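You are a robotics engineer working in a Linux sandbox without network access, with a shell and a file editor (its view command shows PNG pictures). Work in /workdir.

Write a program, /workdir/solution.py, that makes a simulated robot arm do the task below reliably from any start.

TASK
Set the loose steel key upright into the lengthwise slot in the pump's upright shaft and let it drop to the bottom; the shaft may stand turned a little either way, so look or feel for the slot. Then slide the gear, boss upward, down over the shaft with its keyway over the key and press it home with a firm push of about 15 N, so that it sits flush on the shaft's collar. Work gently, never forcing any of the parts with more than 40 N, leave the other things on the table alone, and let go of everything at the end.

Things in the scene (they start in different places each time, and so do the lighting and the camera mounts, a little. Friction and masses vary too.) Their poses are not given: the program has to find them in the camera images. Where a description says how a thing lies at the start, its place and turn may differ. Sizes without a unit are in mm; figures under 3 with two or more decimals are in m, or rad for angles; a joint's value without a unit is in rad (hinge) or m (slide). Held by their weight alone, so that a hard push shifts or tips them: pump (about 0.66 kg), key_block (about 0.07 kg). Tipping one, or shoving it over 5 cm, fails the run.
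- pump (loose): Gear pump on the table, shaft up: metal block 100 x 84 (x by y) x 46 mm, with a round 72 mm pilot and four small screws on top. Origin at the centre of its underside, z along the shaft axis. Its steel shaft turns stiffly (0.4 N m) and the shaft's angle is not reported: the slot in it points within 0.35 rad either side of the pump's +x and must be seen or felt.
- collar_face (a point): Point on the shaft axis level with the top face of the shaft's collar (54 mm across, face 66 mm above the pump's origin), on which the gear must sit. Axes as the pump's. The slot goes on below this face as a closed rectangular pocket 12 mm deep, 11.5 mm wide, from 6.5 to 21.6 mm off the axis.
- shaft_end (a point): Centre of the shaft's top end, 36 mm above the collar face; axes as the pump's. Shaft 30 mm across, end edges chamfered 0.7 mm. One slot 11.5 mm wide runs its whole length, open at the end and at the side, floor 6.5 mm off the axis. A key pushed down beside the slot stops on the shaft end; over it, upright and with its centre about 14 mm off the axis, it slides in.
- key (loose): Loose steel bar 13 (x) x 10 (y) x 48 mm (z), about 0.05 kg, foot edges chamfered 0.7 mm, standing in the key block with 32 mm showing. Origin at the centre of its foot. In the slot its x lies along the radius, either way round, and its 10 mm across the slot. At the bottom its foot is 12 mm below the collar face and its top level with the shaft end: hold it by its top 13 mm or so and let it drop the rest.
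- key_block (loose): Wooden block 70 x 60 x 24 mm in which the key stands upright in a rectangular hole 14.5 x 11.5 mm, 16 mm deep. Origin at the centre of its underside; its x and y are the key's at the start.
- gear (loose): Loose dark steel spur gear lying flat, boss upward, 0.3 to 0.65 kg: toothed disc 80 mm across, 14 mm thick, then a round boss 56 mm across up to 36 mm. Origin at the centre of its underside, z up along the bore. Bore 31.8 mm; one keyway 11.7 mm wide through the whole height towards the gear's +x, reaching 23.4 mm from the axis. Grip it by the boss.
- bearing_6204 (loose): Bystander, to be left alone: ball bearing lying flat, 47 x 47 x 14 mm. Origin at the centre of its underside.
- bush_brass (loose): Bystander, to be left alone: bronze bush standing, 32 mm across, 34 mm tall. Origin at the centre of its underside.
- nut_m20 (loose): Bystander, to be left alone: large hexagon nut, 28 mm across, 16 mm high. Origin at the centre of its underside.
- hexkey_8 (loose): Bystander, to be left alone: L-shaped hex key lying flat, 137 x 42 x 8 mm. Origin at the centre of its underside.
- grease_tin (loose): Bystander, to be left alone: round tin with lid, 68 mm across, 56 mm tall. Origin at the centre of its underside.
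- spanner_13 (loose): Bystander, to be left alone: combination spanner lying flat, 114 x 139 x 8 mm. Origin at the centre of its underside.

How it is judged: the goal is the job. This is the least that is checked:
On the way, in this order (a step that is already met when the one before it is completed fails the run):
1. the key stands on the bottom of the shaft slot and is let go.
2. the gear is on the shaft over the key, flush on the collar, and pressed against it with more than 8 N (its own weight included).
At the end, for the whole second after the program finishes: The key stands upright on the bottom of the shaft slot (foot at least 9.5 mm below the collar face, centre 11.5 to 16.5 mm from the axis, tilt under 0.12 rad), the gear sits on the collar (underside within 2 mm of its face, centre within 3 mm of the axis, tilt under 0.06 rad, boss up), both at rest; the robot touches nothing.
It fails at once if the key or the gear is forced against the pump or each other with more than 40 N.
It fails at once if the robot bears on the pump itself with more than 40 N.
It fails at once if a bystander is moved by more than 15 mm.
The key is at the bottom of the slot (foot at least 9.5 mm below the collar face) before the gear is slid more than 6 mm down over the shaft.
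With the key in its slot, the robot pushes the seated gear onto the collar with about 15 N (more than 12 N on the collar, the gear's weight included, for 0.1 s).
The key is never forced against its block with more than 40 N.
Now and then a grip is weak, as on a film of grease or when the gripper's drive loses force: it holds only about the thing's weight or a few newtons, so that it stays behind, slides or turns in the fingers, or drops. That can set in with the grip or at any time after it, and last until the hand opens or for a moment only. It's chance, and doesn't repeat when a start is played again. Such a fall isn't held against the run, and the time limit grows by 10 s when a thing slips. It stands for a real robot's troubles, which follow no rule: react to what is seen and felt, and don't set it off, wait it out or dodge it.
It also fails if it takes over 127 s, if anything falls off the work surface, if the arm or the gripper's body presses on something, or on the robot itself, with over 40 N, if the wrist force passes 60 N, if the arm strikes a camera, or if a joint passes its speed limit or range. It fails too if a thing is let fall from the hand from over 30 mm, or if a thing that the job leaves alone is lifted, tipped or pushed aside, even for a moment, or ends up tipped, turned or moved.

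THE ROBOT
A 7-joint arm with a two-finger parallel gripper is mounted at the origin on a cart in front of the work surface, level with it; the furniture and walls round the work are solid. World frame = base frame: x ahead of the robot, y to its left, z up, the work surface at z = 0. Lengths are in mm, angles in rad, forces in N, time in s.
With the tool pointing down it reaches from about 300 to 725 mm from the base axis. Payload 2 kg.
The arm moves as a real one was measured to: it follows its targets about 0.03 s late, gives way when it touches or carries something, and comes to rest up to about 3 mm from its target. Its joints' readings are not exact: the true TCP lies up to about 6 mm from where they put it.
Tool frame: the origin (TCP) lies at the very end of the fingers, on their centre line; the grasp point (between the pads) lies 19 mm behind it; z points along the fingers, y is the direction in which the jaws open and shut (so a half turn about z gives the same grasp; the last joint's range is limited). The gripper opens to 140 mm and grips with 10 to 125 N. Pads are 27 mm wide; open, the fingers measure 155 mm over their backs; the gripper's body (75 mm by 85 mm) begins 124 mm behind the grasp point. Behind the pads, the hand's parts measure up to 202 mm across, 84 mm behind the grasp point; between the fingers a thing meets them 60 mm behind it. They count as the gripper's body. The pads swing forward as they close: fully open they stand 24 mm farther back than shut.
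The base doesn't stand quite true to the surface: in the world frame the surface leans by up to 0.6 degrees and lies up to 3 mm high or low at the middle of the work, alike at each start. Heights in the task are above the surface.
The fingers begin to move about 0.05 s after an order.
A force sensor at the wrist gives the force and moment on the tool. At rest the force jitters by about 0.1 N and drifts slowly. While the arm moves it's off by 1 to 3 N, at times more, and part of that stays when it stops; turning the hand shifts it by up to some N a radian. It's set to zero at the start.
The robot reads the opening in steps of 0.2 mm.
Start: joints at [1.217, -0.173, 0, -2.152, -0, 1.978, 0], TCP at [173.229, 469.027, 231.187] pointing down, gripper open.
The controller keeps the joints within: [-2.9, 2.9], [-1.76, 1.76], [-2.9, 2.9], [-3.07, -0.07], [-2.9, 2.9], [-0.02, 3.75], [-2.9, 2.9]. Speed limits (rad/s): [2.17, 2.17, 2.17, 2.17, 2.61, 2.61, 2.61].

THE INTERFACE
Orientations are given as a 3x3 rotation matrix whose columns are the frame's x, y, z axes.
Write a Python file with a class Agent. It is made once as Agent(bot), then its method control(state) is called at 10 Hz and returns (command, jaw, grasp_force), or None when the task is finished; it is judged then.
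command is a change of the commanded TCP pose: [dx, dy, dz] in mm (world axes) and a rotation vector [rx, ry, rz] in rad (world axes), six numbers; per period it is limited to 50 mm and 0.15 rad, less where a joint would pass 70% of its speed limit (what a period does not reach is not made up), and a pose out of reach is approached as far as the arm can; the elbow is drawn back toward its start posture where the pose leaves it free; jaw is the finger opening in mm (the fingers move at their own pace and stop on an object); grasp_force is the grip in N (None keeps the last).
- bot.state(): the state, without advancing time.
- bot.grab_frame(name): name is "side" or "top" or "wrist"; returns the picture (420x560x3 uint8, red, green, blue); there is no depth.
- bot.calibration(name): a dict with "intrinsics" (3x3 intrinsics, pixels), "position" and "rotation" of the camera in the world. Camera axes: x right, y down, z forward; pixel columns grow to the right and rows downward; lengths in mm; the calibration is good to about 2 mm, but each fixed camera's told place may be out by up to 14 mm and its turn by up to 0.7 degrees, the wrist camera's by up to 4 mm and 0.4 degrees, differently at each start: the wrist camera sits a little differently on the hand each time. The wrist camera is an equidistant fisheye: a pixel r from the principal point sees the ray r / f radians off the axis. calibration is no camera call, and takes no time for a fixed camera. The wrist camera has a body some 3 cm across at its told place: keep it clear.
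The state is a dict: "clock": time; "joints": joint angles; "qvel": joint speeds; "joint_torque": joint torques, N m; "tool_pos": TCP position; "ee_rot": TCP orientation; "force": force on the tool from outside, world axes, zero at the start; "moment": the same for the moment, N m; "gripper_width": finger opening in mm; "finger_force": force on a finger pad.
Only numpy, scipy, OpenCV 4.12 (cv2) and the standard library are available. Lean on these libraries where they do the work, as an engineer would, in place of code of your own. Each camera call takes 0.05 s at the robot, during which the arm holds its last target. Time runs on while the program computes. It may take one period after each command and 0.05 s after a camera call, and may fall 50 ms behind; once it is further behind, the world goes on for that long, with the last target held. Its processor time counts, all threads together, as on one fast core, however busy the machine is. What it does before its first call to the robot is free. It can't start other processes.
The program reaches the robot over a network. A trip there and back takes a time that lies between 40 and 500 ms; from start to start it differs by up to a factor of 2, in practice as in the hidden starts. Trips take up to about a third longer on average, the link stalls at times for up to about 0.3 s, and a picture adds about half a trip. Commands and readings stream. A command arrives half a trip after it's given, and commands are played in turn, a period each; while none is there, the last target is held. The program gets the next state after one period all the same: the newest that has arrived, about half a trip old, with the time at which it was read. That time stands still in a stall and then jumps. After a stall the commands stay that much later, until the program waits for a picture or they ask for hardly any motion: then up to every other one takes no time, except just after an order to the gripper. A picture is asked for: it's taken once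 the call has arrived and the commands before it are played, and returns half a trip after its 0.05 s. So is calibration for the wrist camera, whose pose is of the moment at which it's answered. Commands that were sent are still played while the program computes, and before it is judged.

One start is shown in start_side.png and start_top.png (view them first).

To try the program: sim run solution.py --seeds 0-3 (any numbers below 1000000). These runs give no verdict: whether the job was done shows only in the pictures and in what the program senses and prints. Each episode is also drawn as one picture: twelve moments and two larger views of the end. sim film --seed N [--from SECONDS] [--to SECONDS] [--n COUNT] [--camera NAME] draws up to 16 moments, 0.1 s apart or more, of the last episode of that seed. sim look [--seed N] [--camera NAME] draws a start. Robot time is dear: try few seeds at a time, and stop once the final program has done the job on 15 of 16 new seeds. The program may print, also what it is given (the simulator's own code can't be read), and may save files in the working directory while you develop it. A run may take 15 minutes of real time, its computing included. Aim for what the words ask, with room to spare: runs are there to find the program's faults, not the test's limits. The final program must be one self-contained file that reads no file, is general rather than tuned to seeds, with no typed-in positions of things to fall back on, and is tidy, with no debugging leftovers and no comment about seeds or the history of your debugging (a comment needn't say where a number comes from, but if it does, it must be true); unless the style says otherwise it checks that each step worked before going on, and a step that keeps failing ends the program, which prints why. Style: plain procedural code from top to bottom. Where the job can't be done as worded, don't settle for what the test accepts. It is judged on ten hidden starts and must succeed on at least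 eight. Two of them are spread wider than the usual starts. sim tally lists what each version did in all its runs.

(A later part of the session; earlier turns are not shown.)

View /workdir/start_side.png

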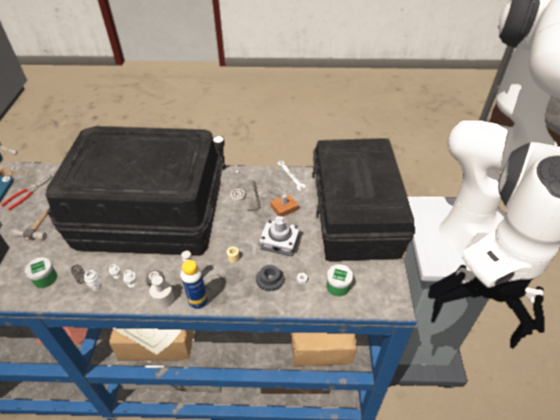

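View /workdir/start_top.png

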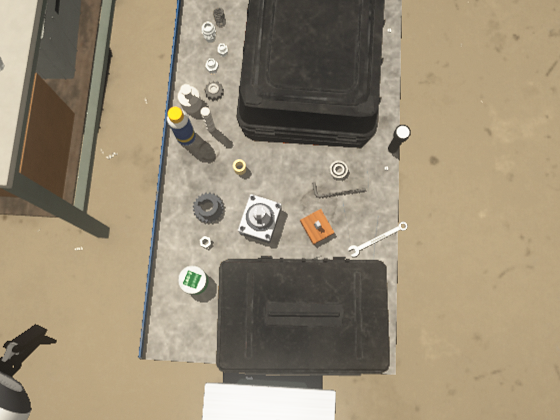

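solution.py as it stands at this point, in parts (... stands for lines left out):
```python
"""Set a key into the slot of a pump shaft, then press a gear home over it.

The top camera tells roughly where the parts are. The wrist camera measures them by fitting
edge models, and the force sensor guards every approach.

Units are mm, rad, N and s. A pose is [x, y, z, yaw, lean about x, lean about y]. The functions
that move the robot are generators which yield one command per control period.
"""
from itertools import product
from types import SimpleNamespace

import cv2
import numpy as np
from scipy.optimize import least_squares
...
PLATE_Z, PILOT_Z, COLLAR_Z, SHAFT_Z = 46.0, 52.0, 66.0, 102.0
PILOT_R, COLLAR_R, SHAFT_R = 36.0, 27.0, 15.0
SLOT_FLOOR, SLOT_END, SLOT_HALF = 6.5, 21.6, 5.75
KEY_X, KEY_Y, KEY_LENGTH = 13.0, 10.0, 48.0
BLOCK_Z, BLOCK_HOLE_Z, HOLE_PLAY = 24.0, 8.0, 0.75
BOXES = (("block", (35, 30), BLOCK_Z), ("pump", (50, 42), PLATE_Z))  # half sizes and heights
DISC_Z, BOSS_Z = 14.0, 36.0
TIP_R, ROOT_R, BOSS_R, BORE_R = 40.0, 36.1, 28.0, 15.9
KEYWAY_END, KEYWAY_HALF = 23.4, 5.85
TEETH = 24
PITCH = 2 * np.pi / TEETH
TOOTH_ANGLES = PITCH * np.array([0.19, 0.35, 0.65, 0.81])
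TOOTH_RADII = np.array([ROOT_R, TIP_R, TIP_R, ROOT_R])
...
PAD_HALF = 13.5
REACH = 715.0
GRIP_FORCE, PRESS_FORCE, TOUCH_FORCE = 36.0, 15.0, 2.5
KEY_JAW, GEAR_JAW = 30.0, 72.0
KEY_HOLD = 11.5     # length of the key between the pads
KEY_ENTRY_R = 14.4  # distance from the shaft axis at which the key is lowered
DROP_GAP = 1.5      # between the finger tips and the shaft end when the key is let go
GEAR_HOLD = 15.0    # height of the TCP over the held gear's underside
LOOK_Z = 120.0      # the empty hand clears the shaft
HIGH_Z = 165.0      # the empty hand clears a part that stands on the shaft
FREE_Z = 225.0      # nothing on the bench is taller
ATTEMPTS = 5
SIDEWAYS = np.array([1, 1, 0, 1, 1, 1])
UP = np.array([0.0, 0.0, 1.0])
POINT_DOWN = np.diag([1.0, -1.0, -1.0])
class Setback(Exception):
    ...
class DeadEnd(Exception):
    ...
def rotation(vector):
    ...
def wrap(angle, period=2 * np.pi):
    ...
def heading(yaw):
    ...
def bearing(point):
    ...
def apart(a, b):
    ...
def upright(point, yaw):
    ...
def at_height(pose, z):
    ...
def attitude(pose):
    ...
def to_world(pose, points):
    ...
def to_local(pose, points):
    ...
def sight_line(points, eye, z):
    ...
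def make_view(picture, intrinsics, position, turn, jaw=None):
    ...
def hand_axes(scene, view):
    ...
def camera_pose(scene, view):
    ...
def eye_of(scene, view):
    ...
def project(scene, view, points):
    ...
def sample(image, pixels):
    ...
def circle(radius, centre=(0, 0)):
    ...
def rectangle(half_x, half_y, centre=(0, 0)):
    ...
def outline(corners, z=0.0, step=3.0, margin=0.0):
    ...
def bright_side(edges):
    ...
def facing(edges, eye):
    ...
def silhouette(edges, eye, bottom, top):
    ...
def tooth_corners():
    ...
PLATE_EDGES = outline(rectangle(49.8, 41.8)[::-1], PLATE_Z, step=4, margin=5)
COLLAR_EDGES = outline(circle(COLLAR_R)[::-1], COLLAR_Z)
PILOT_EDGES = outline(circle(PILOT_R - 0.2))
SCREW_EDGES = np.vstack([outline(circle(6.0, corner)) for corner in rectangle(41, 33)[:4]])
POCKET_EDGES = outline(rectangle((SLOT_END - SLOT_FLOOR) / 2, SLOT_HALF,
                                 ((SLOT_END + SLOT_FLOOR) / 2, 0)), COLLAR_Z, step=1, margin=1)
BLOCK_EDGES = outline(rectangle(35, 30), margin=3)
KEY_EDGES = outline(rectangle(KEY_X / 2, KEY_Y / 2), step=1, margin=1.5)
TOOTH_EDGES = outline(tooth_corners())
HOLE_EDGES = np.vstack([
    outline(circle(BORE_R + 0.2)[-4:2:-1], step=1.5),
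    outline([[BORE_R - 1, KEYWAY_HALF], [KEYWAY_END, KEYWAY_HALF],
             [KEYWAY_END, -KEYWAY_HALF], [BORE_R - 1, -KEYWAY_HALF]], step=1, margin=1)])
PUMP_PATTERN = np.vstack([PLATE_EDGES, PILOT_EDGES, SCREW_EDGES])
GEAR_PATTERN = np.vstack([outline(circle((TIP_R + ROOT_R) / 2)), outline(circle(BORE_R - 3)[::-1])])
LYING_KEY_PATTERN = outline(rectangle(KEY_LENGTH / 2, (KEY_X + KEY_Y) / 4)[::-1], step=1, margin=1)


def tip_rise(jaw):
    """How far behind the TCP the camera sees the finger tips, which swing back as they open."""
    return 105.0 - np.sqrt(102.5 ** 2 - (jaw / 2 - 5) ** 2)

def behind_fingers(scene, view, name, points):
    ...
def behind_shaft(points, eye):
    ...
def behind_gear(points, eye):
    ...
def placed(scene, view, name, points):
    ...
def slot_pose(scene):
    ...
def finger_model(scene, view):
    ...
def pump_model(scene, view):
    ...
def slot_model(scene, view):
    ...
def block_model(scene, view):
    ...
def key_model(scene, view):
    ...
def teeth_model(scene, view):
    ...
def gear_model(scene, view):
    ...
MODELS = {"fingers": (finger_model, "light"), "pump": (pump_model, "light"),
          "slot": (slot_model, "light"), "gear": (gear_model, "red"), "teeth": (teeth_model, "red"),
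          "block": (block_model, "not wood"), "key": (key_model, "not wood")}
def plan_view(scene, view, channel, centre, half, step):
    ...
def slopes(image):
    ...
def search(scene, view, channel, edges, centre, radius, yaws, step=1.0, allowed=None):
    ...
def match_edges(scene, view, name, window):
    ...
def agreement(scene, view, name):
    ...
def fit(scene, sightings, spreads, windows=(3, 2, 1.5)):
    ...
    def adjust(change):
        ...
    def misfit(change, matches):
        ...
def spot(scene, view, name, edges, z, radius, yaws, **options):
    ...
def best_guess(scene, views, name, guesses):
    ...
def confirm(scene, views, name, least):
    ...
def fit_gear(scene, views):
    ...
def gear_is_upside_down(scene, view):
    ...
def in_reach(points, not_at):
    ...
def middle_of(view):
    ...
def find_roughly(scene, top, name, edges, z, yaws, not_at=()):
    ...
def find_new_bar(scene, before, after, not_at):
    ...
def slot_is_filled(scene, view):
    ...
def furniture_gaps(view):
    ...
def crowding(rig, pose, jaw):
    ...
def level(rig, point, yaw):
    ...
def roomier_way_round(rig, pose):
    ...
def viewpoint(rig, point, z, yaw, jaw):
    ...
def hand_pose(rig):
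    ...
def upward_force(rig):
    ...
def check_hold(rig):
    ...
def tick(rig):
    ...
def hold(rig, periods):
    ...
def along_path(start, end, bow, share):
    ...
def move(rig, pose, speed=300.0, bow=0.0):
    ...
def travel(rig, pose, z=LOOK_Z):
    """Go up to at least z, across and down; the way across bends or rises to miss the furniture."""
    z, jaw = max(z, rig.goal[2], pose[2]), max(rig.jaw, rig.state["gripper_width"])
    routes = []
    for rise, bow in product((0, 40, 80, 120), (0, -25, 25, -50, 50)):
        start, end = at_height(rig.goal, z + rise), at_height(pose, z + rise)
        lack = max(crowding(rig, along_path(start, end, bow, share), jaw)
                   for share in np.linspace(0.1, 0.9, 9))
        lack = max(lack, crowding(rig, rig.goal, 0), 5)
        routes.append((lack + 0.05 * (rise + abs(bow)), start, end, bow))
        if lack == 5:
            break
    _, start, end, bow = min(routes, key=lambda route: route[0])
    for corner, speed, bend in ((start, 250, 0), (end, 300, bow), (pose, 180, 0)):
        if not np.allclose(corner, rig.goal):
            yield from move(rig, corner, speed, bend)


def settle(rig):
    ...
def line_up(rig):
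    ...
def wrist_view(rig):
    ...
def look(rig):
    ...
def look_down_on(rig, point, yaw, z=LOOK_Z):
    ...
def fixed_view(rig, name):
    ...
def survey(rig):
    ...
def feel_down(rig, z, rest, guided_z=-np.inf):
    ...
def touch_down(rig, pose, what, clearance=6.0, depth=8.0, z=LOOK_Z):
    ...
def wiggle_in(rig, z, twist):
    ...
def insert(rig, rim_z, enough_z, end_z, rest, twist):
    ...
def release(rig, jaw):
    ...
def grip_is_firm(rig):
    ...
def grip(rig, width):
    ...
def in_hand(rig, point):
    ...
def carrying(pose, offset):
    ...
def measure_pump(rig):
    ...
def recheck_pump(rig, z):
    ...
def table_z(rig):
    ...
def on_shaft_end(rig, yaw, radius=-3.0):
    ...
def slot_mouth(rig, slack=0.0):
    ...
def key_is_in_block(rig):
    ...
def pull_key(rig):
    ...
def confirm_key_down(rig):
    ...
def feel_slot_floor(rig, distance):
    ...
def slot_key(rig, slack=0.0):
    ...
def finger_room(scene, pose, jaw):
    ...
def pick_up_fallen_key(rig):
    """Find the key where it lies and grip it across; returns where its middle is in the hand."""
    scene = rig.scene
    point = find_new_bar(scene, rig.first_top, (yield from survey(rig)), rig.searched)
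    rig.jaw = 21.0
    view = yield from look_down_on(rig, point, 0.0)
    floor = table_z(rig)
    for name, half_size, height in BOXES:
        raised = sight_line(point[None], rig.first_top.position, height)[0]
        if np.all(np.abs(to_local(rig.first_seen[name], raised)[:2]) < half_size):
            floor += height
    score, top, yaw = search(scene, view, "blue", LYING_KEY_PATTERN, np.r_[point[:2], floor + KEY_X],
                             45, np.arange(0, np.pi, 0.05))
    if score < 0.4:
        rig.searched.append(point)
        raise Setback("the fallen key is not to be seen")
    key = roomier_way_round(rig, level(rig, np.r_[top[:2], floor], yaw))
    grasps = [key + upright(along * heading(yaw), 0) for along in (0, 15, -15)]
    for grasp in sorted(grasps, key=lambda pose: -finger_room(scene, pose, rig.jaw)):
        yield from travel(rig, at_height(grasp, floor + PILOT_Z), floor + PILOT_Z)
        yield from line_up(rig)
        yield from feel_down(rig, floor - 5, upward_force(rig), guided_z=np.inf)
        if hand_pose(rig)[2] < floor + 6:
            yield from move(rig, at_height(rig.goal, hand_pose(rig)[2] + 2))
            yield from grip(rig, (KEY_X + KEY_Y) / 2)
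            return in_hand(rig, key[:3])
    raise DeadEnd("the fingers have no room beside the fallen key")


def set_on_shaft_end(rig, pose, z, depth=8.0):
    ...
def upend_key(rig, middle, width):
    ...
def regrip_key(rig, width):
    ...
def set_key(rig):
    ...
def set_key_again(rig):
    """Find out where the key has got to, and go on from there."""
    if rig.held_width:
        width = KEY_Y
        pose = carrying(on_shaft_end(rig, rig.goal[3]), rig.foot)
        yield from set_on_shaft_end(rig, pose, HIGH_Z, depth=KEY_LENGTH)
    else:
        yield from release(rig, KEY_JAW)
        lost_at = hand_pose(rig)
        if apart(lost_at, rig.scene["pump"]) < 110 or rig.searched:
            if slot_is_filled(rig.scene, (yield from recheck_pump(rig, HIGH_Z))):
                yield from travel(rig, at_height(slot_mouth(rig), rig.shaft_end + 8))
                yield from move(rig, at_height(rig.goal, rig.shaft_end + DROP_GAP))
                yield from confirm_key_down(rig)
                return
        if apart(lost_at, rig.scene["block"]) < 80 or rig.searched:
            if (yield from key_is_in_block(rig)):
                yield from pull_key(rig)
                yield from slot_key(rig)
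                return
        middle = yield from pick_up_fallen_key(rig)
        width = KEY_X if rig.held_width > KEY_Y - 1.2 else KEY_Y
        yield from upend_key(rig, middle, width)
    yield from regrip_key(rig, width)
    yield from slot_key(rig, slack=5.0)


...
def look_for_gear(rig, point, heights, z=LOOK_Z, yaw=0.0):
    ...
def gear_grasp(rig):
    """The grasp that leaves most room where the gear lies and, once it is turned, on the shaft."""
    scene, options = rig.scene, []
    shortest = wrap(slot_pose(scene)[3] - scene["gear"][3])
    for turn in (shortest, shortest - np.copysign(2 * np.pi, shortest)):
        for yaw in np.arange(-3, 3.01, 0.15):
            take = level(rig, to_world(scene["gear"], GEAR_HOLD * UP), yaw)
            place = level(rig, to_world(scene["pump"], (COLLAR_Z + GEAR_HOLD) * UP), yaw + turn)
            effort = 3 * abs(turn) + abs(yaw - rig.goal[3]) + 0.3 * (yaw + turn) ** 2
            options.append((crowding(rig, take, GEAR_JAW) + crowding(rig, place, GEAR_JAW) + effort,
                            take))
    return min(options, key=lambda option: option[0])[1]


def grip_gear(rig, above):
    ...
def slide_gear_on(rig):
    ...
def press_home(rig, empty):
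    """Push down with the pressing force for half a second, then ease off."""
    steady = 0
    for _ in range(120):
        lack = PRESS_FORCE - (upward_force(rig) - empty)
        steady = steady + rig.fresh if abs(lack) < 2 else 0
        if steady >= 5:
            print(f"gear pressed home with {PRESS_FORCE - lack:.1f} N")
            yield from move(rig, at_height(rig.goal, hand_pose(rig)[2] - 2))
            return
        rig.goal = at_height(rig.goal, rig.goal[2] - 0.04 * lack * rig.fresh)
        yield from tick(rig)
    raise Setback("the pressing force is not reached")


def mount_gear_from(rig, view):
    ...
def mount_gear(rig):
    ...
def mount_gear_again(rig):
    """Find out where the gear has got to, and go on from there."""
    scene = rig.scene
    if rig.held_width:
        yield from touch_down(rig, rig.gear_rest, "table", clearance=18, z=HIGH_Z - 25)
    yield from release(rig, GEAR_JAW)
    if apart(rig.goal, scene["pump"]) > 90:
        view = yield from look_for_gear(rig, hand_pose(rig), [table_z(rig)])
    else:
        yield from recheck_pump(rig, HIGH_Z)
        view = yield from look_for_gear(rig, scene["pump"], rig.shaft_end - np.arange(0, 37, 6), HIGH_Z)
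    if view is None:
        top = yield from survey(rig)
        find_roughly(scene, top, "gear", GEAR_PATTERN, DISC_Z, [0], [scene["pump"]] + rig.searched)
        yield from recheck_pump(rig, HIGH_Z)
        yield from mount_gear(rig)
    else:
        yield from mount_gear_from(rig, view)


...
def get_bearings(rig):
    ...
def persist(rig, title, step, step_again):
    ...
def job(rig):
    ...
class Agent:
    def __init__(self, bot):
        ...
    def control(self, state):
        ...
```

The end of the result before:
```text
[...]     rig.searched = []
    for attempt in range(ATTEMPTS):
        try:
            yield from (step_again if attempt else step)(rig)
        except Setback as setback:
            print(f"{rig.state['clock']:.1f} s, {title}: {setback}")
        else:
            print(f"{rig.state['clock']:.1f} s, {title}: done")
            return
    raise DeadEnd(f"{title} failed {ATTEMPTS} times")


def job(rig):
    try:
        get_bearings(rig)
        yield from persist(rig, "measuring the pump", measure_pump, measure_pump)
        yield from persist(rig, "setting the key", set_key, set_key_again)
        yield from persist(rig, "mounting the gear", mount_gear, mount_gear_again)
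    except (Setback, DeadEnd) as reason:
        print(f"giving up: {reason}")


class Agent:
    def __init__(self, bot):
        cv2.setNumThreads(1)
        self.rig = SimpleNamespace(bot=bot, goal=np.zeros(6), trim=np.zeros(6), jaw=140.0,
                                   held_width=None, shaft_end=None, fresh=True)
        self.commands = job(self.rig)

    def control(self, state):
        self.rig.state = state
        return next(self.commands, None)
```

```bash
cd /workdir; python3 - <<'E'
s=open('solution.py').read()
def rep(a,b):
    global s
    assert s.count(a)==1,a
    s=s.replace(a,b)
rep('''        lack = max(lack, crowding(rig, rig.goal, 0), 5)
        routes.append((lack + 0.05 * (rise + abs(bow)), start, end, bow))
        if lack == 5:''','''        routes.append((lack + 0.05 * (rise + abs(bow)), start, end, bow))
        if lack < 6:''')
rep("abs(lack) < 2 else 0","abs(lack) < 1.2 else 0")
rep("0.04 * lack * rig.fresh","0.045 * lack * rig.fresh")
rep('''        yield from recheck_pump(rig, HIGH_Z)
        yield from mount_gear(rig)''','''        if not slot_is_filled(scene, (yield from recheck_pump(rig, HIGH_Z))):
            raise DeadEnd("the key is no longer seen in the slot")
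        yield from mount_gear(rig)''')
rep('''        view = yield from look_for_gear(rig, scene["pump"], rig.shaft_end - np.arange(0, 37, 6), HIGH_Z)''','''        heights = rig.shaft_end - np.linspace(0, SHAFT_Z - COLLAR_Z, 7)
        view = yield from look_for_gear(rig, scene["pump"], heights, HIGH_Z)''')
rep('''    score, top, yaw = search(scene, view, "blue", LYING_KEY_PATTERN, np.r_[point[:2], floor + KEY_X],
                             45, np.arange(0, np.pi, 0.05))''','''    score, top, yaw = search(scene, view, "blue", LYING_KEY_PATTERN,
                             np.r_[point[:2], floor + KEY_X], 45, np.arange(0, np.pi, 0.05))''')
rep('''            options.append((crowding(rig, take, GEAR_JAW) + crowding(rig, place, GEAR_JAW) + effort,
                            take))''','''            lack = crowding(rig, take, GEAR_JAW) + crowding(rig, place, GEAR_JAW)
            options.append((lack + effort, take))''')
rep('''GEAR_PATTERN = np.vstack([outline(circle((TIP_R + ROOT_R) / 2)), outline''','''GEAR_PATTERN = np.vstack([outline(circle((TIP_R + ROOT_R) / 2)),
                          outline''')
rep('''that move the robot are generators which yield one command per control period.
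''','''that move the robot are generators which yield one command per control period. `rig` holds the
robot's readings and orders; `scene` holds what is estimated: the poses of the parts, the slot's
angle on the pump, the wrist camera's mount and zoom, and the error in the hand's reported turn.
''')
open('solution.py','w').write(s)
E
awk 'length>100{print FILENAME": "FNR}' solution.py; python3 -m pyflakes solution.py 2>&1 | head; sed -n '1,/^# -* moving and sensing/p' solution.py
```

```bash
cd /workdir; sim run solution.py --seeds 100-105
```

```text
"""Set a key into the slot of a pump shaft, then press a gear home over it.

The top camera tells roughly where the parts are. The wrist camera measures them by fitting
edge models, and the force sensor guards every approach.

Units are mm, rad, N and s. A pose is [x, y, z, yaw, lean about x, lean about y]. The functions
that move the robot are generators which yield one command per control period. `rig` holds the
robot's readings and orders; `scene` holds what is estimated: the poses of the parts, the slot's
angle on the pump, the wrist camera's mount and zoom, and the error in the hand's reported turn.
"""
from itertools import product
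from types import SimpleNamespace

import cv2
import numpy as np
from scipy.optimize import least_squares

# The parts; heights count from each part's underside.
PLATE_Z, PILOT_Z, COLLAR_Z, SHAFT_Z = 46.0, 52.0, 66.0, 102.0
PILOT_R, COLLAR_R, SHAFT_R = 36.0, 27.0, 15.0
SLOT_FLOOR, SLOT_END, SLOT_HALF = 6.5, 21.6, 5.75
KEY_X, KEY_Y, KEY_LENGTH = 13.0, 10.0, 48.0
BLOCK_Z, BLOCK_HOLE_Z, HOLE_PLAY = 24.0, 8.0, 0.75
BOXES = (("block", (35, 30), BLOCK_Z), ("pump", (50, 42), PLATE_Z))  # half sizes and heights
DISC_Z, BOSS_Z = 14.0, 36.0
TIP_R, ROOT_R, BOSS_R, BORE_R = 40.0, 36.1, 28.0, 15.9
KEYWAY_END, KEYWAY_HALF = 23.4, 5.85
TEETH = 24
PITCH = 2 * np.pi / TEETH
TOOTH_ANGLES = PITCH * np.array([0.19, 0.35, 0.65, 0.81])
TOOTH_RADII = np.array([ROOT_R, TIP_R, TIP_R, ROOT_R])

# The robot, and how it handles the parts.
PAD_HALF = 13.5
REACH = 715.0
GRIP_FORCE, PRESS_FORCE, TOUCH_FORCE = 36.0, 15.0, 2.5
KEY_JAW, GEAR_JAW = 30.0, 72.0
KEY_HOLD = 11.5     # length of the key between the pads
KEY_ENTRY_R = 14.4  # distance from the shaft axis at which the key is lowered
DROP_GAP = 1.5      # between the finger tips and the shaft end when the key is let go
GEAR_HOLD = 15.0    # height of the TCP over the held gear's underside
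LOOK_Z = 120.0      # the empty hand clears the shaft
HIGH_Z = 165.0      # the empty hand clears a part that stands on the shaft
FREE_Z = 225.0      # nothing on the bench is taller
ATTEMPTS = 5

SIDEWAYS = np.array([1, 1, 0, 1, 1, 1])
UP = np.array([0.0, 0.0, 1.0])
POINT_DOWN = np.diag([1.0, -1.0, -1.0])


class Setback(Exception):
    """A step did not work; the message says why."""


class DeadEnd(Exception):
    """The job cannot be finished; the message says why."""


# ---------------------------------------------------------------- geometry

def rotation(vector):
    return cv2.Rodrigues(np.array(vector, float))[0]


def wrap(angle, period=2 * np.pi):
    return (angle + period / 2) % period - period / 2


def heading(yaw):
    return np.array([np.cos(yaw), np.sin(yaw), 0.0])


def bearing(point):
    return np.arctan2(point[1], point[0])


def apart(a, b):
    """The level distance between points or poses."""
    return np.linalg.norm(a[..., :2] - b[..., :2], axis=-1)


def upright(point, yaw):
    return np.r_[point, yaw, 0.0, 0.0]


def at_height(pose, z):
    return np.r_[pose[:2], z, pose[3:]]


def attitude(pose):
    return rotation([pose[4], pose[5], 0]) @ rotation(UP * pose[3])


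def to_world(pose, points):
    return np.asarray(points, float) @ attitude(pose).T + pose[:3]


def to_local(pose, points):
    return (points - pose[:3]) @ attitude(pose)


def sight_line(points, eye, z):
    """Where the lines from the eye through the points cross the height z."""
    return points + (eye - points) * (z - points[:, 2:]) / (eye[2] - points[:, 2:])


# ---------------------------------------------------------------- cameras

def make_view(picture, intrinsics, position, turn, jaw=None):
    """A picture with the pose of its fixed camera or, if jaw is given, of the hand."""
    rgb = picture.astype(np.float32) + 4
    red, blue = rgb[..., 0], rgb[..., 2]
    channels = {"light": (rgb.mean(axis=2) / 255) ** 2,
                "red": (red / 255) ** 2,
                "blue": (blue / 255) ** 2,
                "not wood": np.minimum(blue / red, 1.0)}
    return SimpleNamespace(picture=picture, channels=channels, intrinsics=np.array(intrinsics),
                           position=np.array(position), turn=np.array(turn), jaw=jaw)


def hand_axes(scene, view):
    return rotation(scene["hand error"]) @ view.turn


def camera_pose(scene, view):
    if view.jaw is None:
        return view.position, view.turn
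    axes = hand_axes(scene, view)
    return view.position + axes @ scene["mount"][:3], axes @ rotation(scene["mount"][3:])


def eye_of(scene, view):
    return camera_pose(scene, view)[0]


def project(scene, view, points):
    eye, axes = camera_pose(scene, view)
    rays = (points.reshape(-1, 3) - eye) @ axes
    flat = rays[:, :2] / np.maximum(rays[:, 2:], 1.0)
    if view.jaw is not None:
        flat = cv2.fisheye.distortPoints(flat[None], np.eye(3), np.zeros(4))[0] * scene["zoom"]
    pixels = flat * view.intrinsics[0, 0] + view.intrinsics[:2, 2]
    return pixels.reshape(points.shape[:-1] + (2,))


def sample(image, pixels):
    return cv2.remap(image, pixels.astype(np.float32), None, cv2.INTER_CUBIC,
                     borderMode=cv2.BORDER_REPLICATE)


# ---------------------------------------------------------------- edge models
# An edge is a pair of close points; seen from above, its brighter side lies to the right.

def circle(radius, centre=(0, 0)):
    angles = np.linspace(0, 2 * np.pi, int(2.4 * radius))
    return np.c_[np.cos(angles), np.sin(angles)] * radius + centre


def rectangle(half_x, half_y, centre=(0, 0)):
    return np.array([[1, -1], [1, 1], [-1, 1], [-1, -1], [1, -1]]) * [half_x, half_y] + centre


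def outline(corners, z=0.0, step=3.0, margin=0.0):
    """Edges along a polyline, keeping a margin from its corners."""
    edges = []
    corners = np.c_[corners, np.full(len(corners), z)]
    for start, end in zip(corners, corners[1:]):
        length = np.linalg.norm(end - start)
        count = max(1, round((length - 2 * margin) / step))
        for along in margin + (np.arange(count) + 0.5) / count * (length - 2 * margin):
            edges.append(start + np.outer([along, along + 0.1], end - start) / length)
    return np.array(edges)


def bright_side(edges):
    return np.cross(edges[:, 1] - edges[:, 0], UP) * 10


def facing(edges, eye):
    """How far the eye stands out on the bright side of each edge."""
    return np.sum((eye - edges[:, 0]) * bright_side(edges), axis=1)


def silhouette(edges, eye, bottom, top):
    """The outline of a dark upright prism: its foot where the wall shows, else its top."""
    return edges + np.where(facing(edges, eye) > 0, bottom, top)[:, None, None] * UP


def tooth_corners():
    angles = (np.arange(TEETH)[:, None] * PITCH + TOOTH_ANGLES).ravel()
    corners = np.c_[np.cos(angles), np.sin(angles)] * np.tile(TOOTH_RADII, TEETH)[:, None]
    return np.vstack([corners, corners[0]])


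PLATE_EDGES = outline(rectangle(49.8, 41.8)[::-1], PLATE_Z, step=4, margin=5)
COLLAR_EDGES = outline(circle(COLLAR_R)[::-1], COLLAR_Z)
PILOT_EDGES = outline(circle(PILOT_R - 0.2))
SCREW_EDGES = np.vstack([outline(circle(6.0, corner)) for corner in rectangle(41, 33)[:4]])
POCKET_EDGES = outline(rectangle((SLOT_END - SLOT_FLOOR) / 2, SLOT_HALF,
                                 ((SLOT_END + SLOT_FLOOR) / 2, 0)), COLLAR_Z, step=1, margin=1)
BLOCK_EDGES = outline(rectangle(35, 30), margin=3)
KEY_EDGES = outline(rectangle(KEY_X / 2, KEY_Y / 2), step=1, margin=1.5)
TOOTH_EDGES = outline(tooth_corners())
HOLE_EDGES = np.vstack([
    outline(circle(BORE_R + 0.2)[-4:2:-1], step=1.5),
    outline([[BORE_R - 1, KEYWAY_HALF], [KEYWAY_END, KEYWAY_HALF],
             [KEYWAY_END, -KEYWAY_HALF], [BORE_R - 1, -KEYWAY_HALF]], step=1, margin=1)])
PUMP_PATTERN = np.vstack([PLATE_EDGES, PILOT_EDGES, SCREW_EDGES])
GEAR_PATTERN = np.vstack([outline(circle((TIP_R + ROOT_R) / 2)),
                          outline(circle(BORE_R - 3)[::-1])])
LYING_KEY_PATTERN = outline(rectangle(KEY_LENGTH / 2, (KEY_X + KEY_Y) / 4)[::-1], step=1, margin=1)


def tip_rise(jaw):
    """How far behind the TCP the camera sees the finger tips, which swing back as they open."""
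    return 105.0 - np.sqrt(102.5 ** 2 - (jaw / 2 - 5) ** 2)


def behind_fingers(scene, view, name, points):
    """Which points of a model the fingers hide, or the key that they hold."""
    points = (placed(scene, view, name, points) - view.position) @ hand_axes(scene, view)
    x, y, _ = sight_line(points, scene["mount"][:3], -tip_rise(view.jaw)).T
    outward = np.abs(y) - view.jaw / 2
    between = (outward < -1) & (x < 60) & (view.jaw > 20 or name == "key")
    return ~between & (x > -PAD_HALF - 6 + np.clip((outward - 9) / 2, 0, 18))


def behind_shaft(points, eye):
    return np.any([np.hypot(*sight_line(points, eye, z).T[:2]) < SHAFT_R + 2
                   for z in (COLLAR_Z + 18, SHAFT_Z)], axis=0)


def behind_gear(points, eye):
    hidden = np.zeros(len(points), bool)
    for z in (0, 5, 10, DISC_Z, 25, BOSS_Z):
        x, y, _ = sight_line(points, eye, z).T
        radius = np.hypot(x, y)
        rim = np.interp(np.arctan2(y, x) % PITCH, TOOTH_ANGLES, TOOTH_RADII)
        keyway = (x > 0) & (x < KEYWAY_END) & (np.abs(y) < KEYWAY_HALF)
        hidden |= (radius < (rim if z <= DISC_Z else BOSS_R)) & (radius > BORE_R) & ~keyway
    return hidden


# A model gives the edges that a view should show, in the frame that `placed` uses for its name.

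def placed(scene, view, name, points):
    if name == "fingers":
        return points @ (hand_axes(scene, view) @ POINT_DOWN).T + view.position
    if name == "slot":
        return to_world(slot_pose(scene), points)
    return to_world(scene[name], points)


def slot_pose(scene):
    return scene["pump"] + upright(0 * UP, scene["slot"])


def finger_model(scene, view):
    inner, z = view.jaw / 2, tip_rise(view.jaw)
    left = outline([[-PAD_HALF, inner + 5.5], [-PAD_HALF, inner + 1.5]], z, step=0.4)
    if view.jaw > 20:
        left = np.vstack([left, outline([[-11, inner], [11, inner]], z, step=1)])
    return np.vstack([left, left[:, ::-1] * [1, -1, 1]])


def pump_model(scene, view):
    pump, eye = scene["pump"], eye_of(scene, view)
    edges = np.vstack([PLATE_EDGES, COLLAR_EDGES,
                       silhouette(PILOT_EDGES, to_local(pump, eye), PLATE_Z, PILOT_Z),
                       silhouette(SCREW_EDGES, to_local(pump, eye), PLATE_Z, PILOT_Z - 1)])
    hidden = behind_shaft(edges[:, 0], to_local(pump, eye))
    if scene["gear"][2] > PLATE_Z:
        for z in (0, DISC_Z):
            crossing = sight_line(to_world(pump, edges[:, 0]), eye, scene["gear"][2] + z)
            hidden |= apart(crossing, scene["gear"]) < TIP_R + 2
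    return edges[~hidden]


def slot_model(scene, view):
    eye = to_local(slot_pose(scene), eye_of(scene, view))
    x, y, _ = sight_line(POCKET_EDGES[:, 0], eye, SHAFT_Z).T
    through_slot = (x > SLOT_FLOOR) & (np.abs(y) < SLOT_HALF + 0.2)
    return POCKET_EDGES[through_slot | (x > SHAFT_R - 1)]


def block_model(scene, view):
    return silhouette(BLOCK_EDGES, to_local(scene["block"], eye_of(scene, view)), 0, BLOCK_Z)


def key_model(scene, view):
    eye = to_local(scene["key"], eye_of(scene, view))
    sunk = scene["block"][2] + BLOCK_Z - scene["key"][2]
    gap = HOLE_PLAY * bright_side(KEY_EDGES) * (facing(KEY_EDGES, eye) > 0)[:, None]
    return (silhouette(KEY_EDGES, eye, sunk, KEY_LENGTH) + gap[:, None])[:, ::-1]


def teeth_model(scene, view):
    return silhouette(TOOTH_EDGES, to_local(scene["teeth"], eye_of(scene, view)), 0, DISC_Z)


def gear_model(scene, view):
    eye = to_local(scene["gear"], eye_of(scene, view))
    edges = np.vstack([silhouette(TOOTH_EDGES, eye, 0, DISC_Z),
                       silhouette(HOLE_EDGES, eye, 0, BOSS_Z)])
    hidden = behind_gear(edges[:, 0] + 0.5 * bright_side(edges), eye)
    far_rim = HOLE_EDGES[facing(HOLE_EDGES, eye) > 30, ::-1] + BOSS_Z * UP
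    return np.vstack([edges[~hidden], far_rim])


MODELS = {"fingers": (finger_model, "light"), "pump": (pump_model, "light"),
          "slot": (slot_model, "light"), "gear": (gear_model, "red"), "teeth": (teeth_model, "red"),
          "block": (block_model, "not wood"), "key": (key_model, "not wood")}


# ---------------------------------------------------------------- finding and fitting

def plan_view(scene, view, channel, centre, half, step):
    """The picture laid onto the level plane through centre, and the points of that plane."""
    offsets = np.arange(-half, half + step / 2, step)
    x, y = np.meshgrid(offsets, offsets)
    points = np.dstack([x, y, 0 * x]) + centre
    return sample(view.channels[channel], project(scene, view, points)), points


def slopes(image):
    """Brightness gradients, saturated so that a shadow's edge counts no more than a part's."""
    image = np.log(np.maximum(image, 1e-3))
    slope = np.dstack([cv2.Sobel(image, -1, 1, 0), cv2.Sobel(image, -1, 0, 1)]) / 8
    return slope / np.sqrt(np.sum(slope ** 2, axis=2, keepdims=True) + 0.1 ** 2)


def search(scene, view, channel, edges, centre, radius, yaws, step=1.0, allowed=None):
    """Slide and turn a flat pattern of edges about centre; return the best score, point and yaw."""
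    size = int(np.hypot(edges[..., 0], edges[..., 1]).max() / step) + 2
    image, points = plan_view(scene, view, channel, centre, radius + size * step, step)
    field, points = slopes(image), points[size:-size, size:-size]
    mask = None if allowed is None else allowed(points).astype(np.uint8)
    found = []
    for yaw in yaws:
        turned = edges @ rotation(UP * yaw).T
        column, row = (np.round(turned[:, 0, :2] / step).astype(int) + size).T
        pattern = np.zeros((2 * size + 1, 2 * size + 1, 2), np.float32)
        np.add.at(pattern, (row, column), bright_side(turned)[:, :2] / len(edges))
        _, score, _, (column, row) = cv2.minMaxLoc(
            cv2.matchTemplate(field, pattern, cv2.TM_CCORR), mask)
        found.append((score, points[row, column], yaw))
    return max(found, key=lambda item: item[0])


def match_edges(scene, view, name, window):
    """Look for each edge of a model within window pixels of where the scene puts it."""
    model, channel = MODELS[name]
    edges = model(scene, view)
    if name != "fingers":
        edges = edges[~behind_fingers(scene, view, name, edges[:, 0])]
    if len(edges) == 0:
        return SimpleNamespace(points=[], share=0.0)
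    pixels = project(scene, view, placed(scene, view, name, edges))
    normals = (pixels[:, 1] - pixels[:, 0])[:, ::-1] * [-1, 1]
    normals /= np.linalg.norm(normals, axis=1, keepdims=True)
    shifts = np.arange(-window - 1, window + 1.05, 0.1)
    profile = sample(view.channels[channel], pixels[:, :1] + normals[:, None] * shifts[:, None])
    profile = cv2.blur(profile, (5, 1))
    shifts, dark, bright = shifts[10:-10], profile[:, :-20], profile[:, 20:]
    rise = bright - dark
    peak = (rise >= np.roll(rise, 1, axis=1)) & (rise > np.roll(rise, -1, axis=1))
    peak[:, [0, -1]] = False
    contrast = peak * rise / (np.abs(bright + dark) + 0.01)
    best = np.argmax(contrast * (1 - 0.5 * (shifts / window) ** 2), axis=1)
    seen = contrast[np.arange(len(best)), best] > 0.08
    found = pixels[:, 0] + normals * shifts[best, None]
    return SimpleNamespace(view=view, name=name, points=edges[seen, 0], pixels=found[seen],
                           normals=normals[seen], share=seen.mean())


def agreement(scene, view, name):
    """The share of a model's edges that show where the scene puts them."""
    return match_edges(scene, view, name, 0.9).share


def fit(scene, sightings, spreads, windows=(3, 2, 1.5)):
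    """Adjust the scene to the (view, model name) sightings.

    spreads says for each entry of the scene how far its values may be out; 0 holds one fixed.
    """
    start = np.concatenate([scene[name] for name in spreads])
    spread = np.concatenate(list(spreads.values()))
    splits = np.cumsum([len(values) for values in spreads.values()])[:-1]
    free = spread > 0

    def adjust(change):
        values = start.copy()
        values[free] += change * spread[free]
        scene.update(zip(spreads, np.split(values, splits)))

    def misfit(change, matches):
        adjust(change)
        errors = [change]
        for match in matches:
            pixels = project(scene, match.view, placed(scene, match.view, match.name, match.points))
            errors.append(np.sum((pixels - match.pixels) * match.normals, axis=1))
        return np.concatenate(errors)

    change = np.zeros(free.sum())
    for window in windows:
        matches = [match_edges(scene, view, name, window) for view, name in sightings]
        matches = [match for match in matches if len(match.points)]
        weights = 2 / np.hypot(1, misfit(change, matches) / (window / 4))
        weights[:len(change)] = 1
        change = least_squares(lambda c: weights * misfit(c, matches), change, method="lm",
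                               ftol=1e-2).x
        adjust(change)


def spot(scene, view, name, edges, z, radius, yaws, **options):
    """Search for a part, by its edges at height z, round the place that the scene has for it."""
    pose = scene[name]
    score, point, yaw = search(scene, view, MODELS[name][1], edges, pose[:3] + z * UP, radius,
                               pose[3] + np.asarray(yaws), **options)
    if score < 0.3:
        raise Setback(f"the {name} is not to be seen")
    scene[name] = np.r_[point - z * UP, yaw, scene["pump"][4:]]


def best_guess(scene, views, name, guesses):
    """Put the value into the scene with which the named model agrees best with the views."""
    scene[name] = max(guesses, key=lambda guess: sum(agreement({**scene, name: guess}, view, name)
                                                     for view in views))


def confirm(scene, views, name, least):
    if max(agreement(scene, view, name) for view in views) < least:
        raise Setback(f"the {name} does not look as it should")


def fit_gear(scene, views):
    """Fit the gear by its teeth, then tell from its hole which tooth gap the keyway faces."""
    sightings = [(view, "gear") for view in views]
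    fit(scene, sightings, {"gear": [3, 3, 2, 0.05, 0, 0]})
    best_guess(scene, views, "gear",
               [scene["gear"] + upright(0 * UP, tooth * PITCH) for tooth in range(TEETH)])
    fit(scene, sightings, {"gear": [1, 1, 1, 0.05, 0, 0]}, (1.5,))


def gear_is_upside_down(scene, view):
    """Whether, in a slanting view, the teeth show at the gear's top rather than at its foot."""
    low, high = (agreement({**scene, "teeth": scene["gear"] + upright(z * UP, 0)}, view, "teeth")
                 for z in (0, BOSS_Z - DISC_Z))
    return high > low + 0.1


def in_reach(points, not_at):
    """Which points the arm can about reach, leaving out some places."""
    mask = (apart(points, 0 * UP) > 290) & (apart(points, 0 * UP) < REACH + 40)
    for place in not_at:
        mask &= apart(points, place) > 40
    return mask


def middle_of(view):
    """The point of the work surface at which a fixed camera looks."""
    return sight_line(view.position + view.turn.T[2:], view.position, 0)[0]


def find_roughly(scene, top, name, edges, z, yaws, not_at=()):
    scene[name] = upright(middle_of(top), 0)
    spot(scene, top, name, edges, z, 350, yaws, step=2.5,
         allowed=lambda points: in_reach(points, not_at))


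def find_new_bar(scene, before, after, not_at):
    """The place where something the size of the lying key has appeared between two pictures."""
    old, points = plan_view(scene, before, "blue", middle_of(before), 350, 2.5)
    new, _ = plan_view(scene, after, "blue", middle_of(before), 350, 2.5)
    colour, _ = plan_view(scene, after, "not wood", middle_of(before), 350, 2.5)
    change = np.log(np.maximum(new, 0.03) / np.maximum(old, 0.03))
    change = np.minimum(np.abs(change - np.median(change)), 0.4) * (colour > 0.6)
    scores = []
    for degrees in range(0, 180, 15):
        bar = cv2.ellipse(np.zeros((27, 27), np.float32), (13, 13), (10, 3), degrees, 0, 360, 1, -1)
        scores.append(cv2.filter2D(change, -1, bar - bar.mean()))
    column, row = cv2.minMaxLoc(np.max(scores, axis=0) * in_reach(points, not_at))[3]
    return points[row, column]


def slot_is_filled(scene, view):
    """Seen from above, the empty slot is much darker than the shaft end beside it."""
    radii = np.linspace(9.5, 12, 4)
    points = np.array([[[r, side * y, SHAFT_Z] for r in radii for side in (-1, 1)] for y in (2, 8)])
    pixels = project(scene, view, to_world(slot_pose(scene), points))
    inside, beside = sample(view.channels["light"], pixels)
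    return np.percentile(inside / beside, 40) > 0.65


# ---------------------------------------------------------------- room for the hand

def furniture_gaps(view):
    """Each pixel's distance from the large dark shapes in a fixed camera's picture."""
    light = cv2.medianBlur(view.picture.max(axis=2), 5)
    dark = (light < 0.55 * np.median(light)).astype(np.uint8)
    dark = cv2.morphologyEx(dark, cv2.MORPH_CLOSE, np.ones((3, 3)))
    dark = cv2.morphologyEx(dark, cv2.MORPH_OPEN, np.ones((27, 27)))
    return (cv2.distanceTransform(1 - dark, cv2.DIST_L2, 5)
            - cv2.distanceTransform(dark, cv2.DIST_L2, 5))


def crowding(rig, pose, jaw):
    """By how many mm a hand pose lacks room. A point is free if either fixed camera sees it so."""
    rise = tip_rise(jaw)
    sections = ((14, jaw / 2 + 8, rise), (19, jaw / 2 + 32, rise + 70), (19, 63 + 0.27 * jaw, 120),
                (38, 63 + 0.15 * jaw, 170))
    points = to_world(pose, np.vstack([np.c_[rectangle(x, y), [z] * 5] for x, y, z in sections]))
    gaps = [sample(gap, project(rig.scene, view, points[None]))[0]
            * np.linalg.norm(points - view.position, axis=1) / view.intrinsics[0, 0]
            for view, gap in rig.furniture]
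    wrist_turn = abs(pose[3] - bearing(pose))
    gaps = np.minimum(np.max(gaps, axis=0), REACH + 80 - np.hypot(*points.T[:2]))
    gaps = np.maximum(gaps, points[:, 2] - FREE_Z)
    return (max(0, 20 - gaps.min()) + 2 * max(0, np.hypot(*pose[:2]) - REACH)
            + 1000 * max(0, wrist_turn - 2.6))


def level(rig, point, yaw):
    """The pose at a point that stands square to the work surface."""
    return np.r_[point, yaw, rig.scene["pump"][4:]]


def roomier_way_round(rig, pose):
    """Of the key grasps half a turn apart, the one with most room and least wrist turn."""
    poses = [level(rig, pose[:3], wrap(pose[3], np.pi) + turn) for turn in (0, -np.pi, np.pi)]
    return min(poses, key=lambda option: crowding(rig, option, KEY_JAW) + 5 * abs(option[3]))


def viewpoint(rig, point, z, yaw, jaw):
    """A pose near this yaw that puts the wrist camera as well over the point as there is room."""
    options = []
    for turn in np.arange(-1.5, 1.6, 0.25):
        camera = rotation(UP * (yaw + turn)) @ POINT_DOWN @ rig.scene["mount"][:3]
        for share in (1.0, 0.8, 0.5, 0.0):
            pose = level(rig, np.r_[point[:2] - share * camera[:2], z], yaw + turn)
            options.append((crowding(rig, pose, jaw) + 6 * abs(turn) + 10 * (1 - share), pose))
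    return min(options, key=lambda option: option[0])[1]


# ---------------------------------------------------------------- moving and sensing
```

```text
seed 100: ran (74.06 s, 1.36 s of it while the program computed)
  peaks (forces smoothed over 0.04 s; joint_speed as a share of its limit): {'wrist_N': 15.72, 'joint_speed': 0.61}
  printed:
    18.7 s, measuring the pump: done
    43.4 s, setting the key: done
    51.0 s, mounting the gear: the part slipped out of the fingers
    gear pressed home with 14.4 N
    72.5 s, mounting the gear: done
seed 101: ran (68.93 s, 1.23 s of it while the program computed)
  peaks (forces smoothed over 0.04 s; joint_speed as a share of its limit): {'wrist_N': 15.46, 'joint_speed': 0.57}
  printed:
    19.7 s, measuring the pump: done
    44.0 s, setting the key: done
    gear pressed home with 14.6 N
    67.4 s, mounting the gear: done
seed 102: ran (64.99 s, 1.24 s of it while the program computed)
  peaks (forces smoothed over 0.04 s; joint_speed as a share of its limit): {'wrist_N': 15.26, 'joint_speed': 0.6}
  printed:
    18.6 s, measuring the pump: done
    41.9 s, setting the key: done
    gear pressed home with 14.4 N
    63.5 s, mounting the gear: done
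seed 103: ran (68.33 s, 1.26 s of it while the program computed)
  peaks (forces smoothed over 0.04 s; joint_speed as a share of its limit): {'wrist_N': 15.52, 'joint_speed': 0.57}
  printed:
    20.1 s, measuring the pump: done
    43.8 s, setting the key: done
    gear pressed home with 14.3 N
    66.8 s, mounting the gear: done
seed 104: ran (67.77 s, 1.28 s of it while the program computed)
  peaks (forces smoothed over 0.04 s; joint_speed as a share of its limit): {'wrist_N': 15.21, 'joint_speed': 0.59}
  printed:
    19.8 s, measuring the pump: done
    43.9 s, setting the key: done
    gear pressed home with 14.4 N
    66.2 s, mounting the gear: done
seed 105: ran (65.57 s, 1.22 s of it while the program computed)
  peaks (forces smoothed over 0.04 s; joint_speed as a share of its limit): {'wrist_N': 15.11, 'joint_speed': 0.54}
  printed:
    18.9 s, measuring the pump: done
    42.7 s, setting the key: done
    gear pressed home with 14.3 N
    64.1 s, mounting the gear: done
seed 100 drawn, picture: /workdir/pics/film_24_100.png
seed 101 drawn, picture: /workdir/pics/film_24_101.png
seed 102 drawn, picture: /workdir/pics/film_24_102.png
seed 103 drawn, picture: /workdir/pics/film_24_103.png
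seed 104 drawn, picture: /workdir/pics/film_24_104.png
seed 105 drawn, picture: /workdir/pics/film_24_105.png
6 run
```

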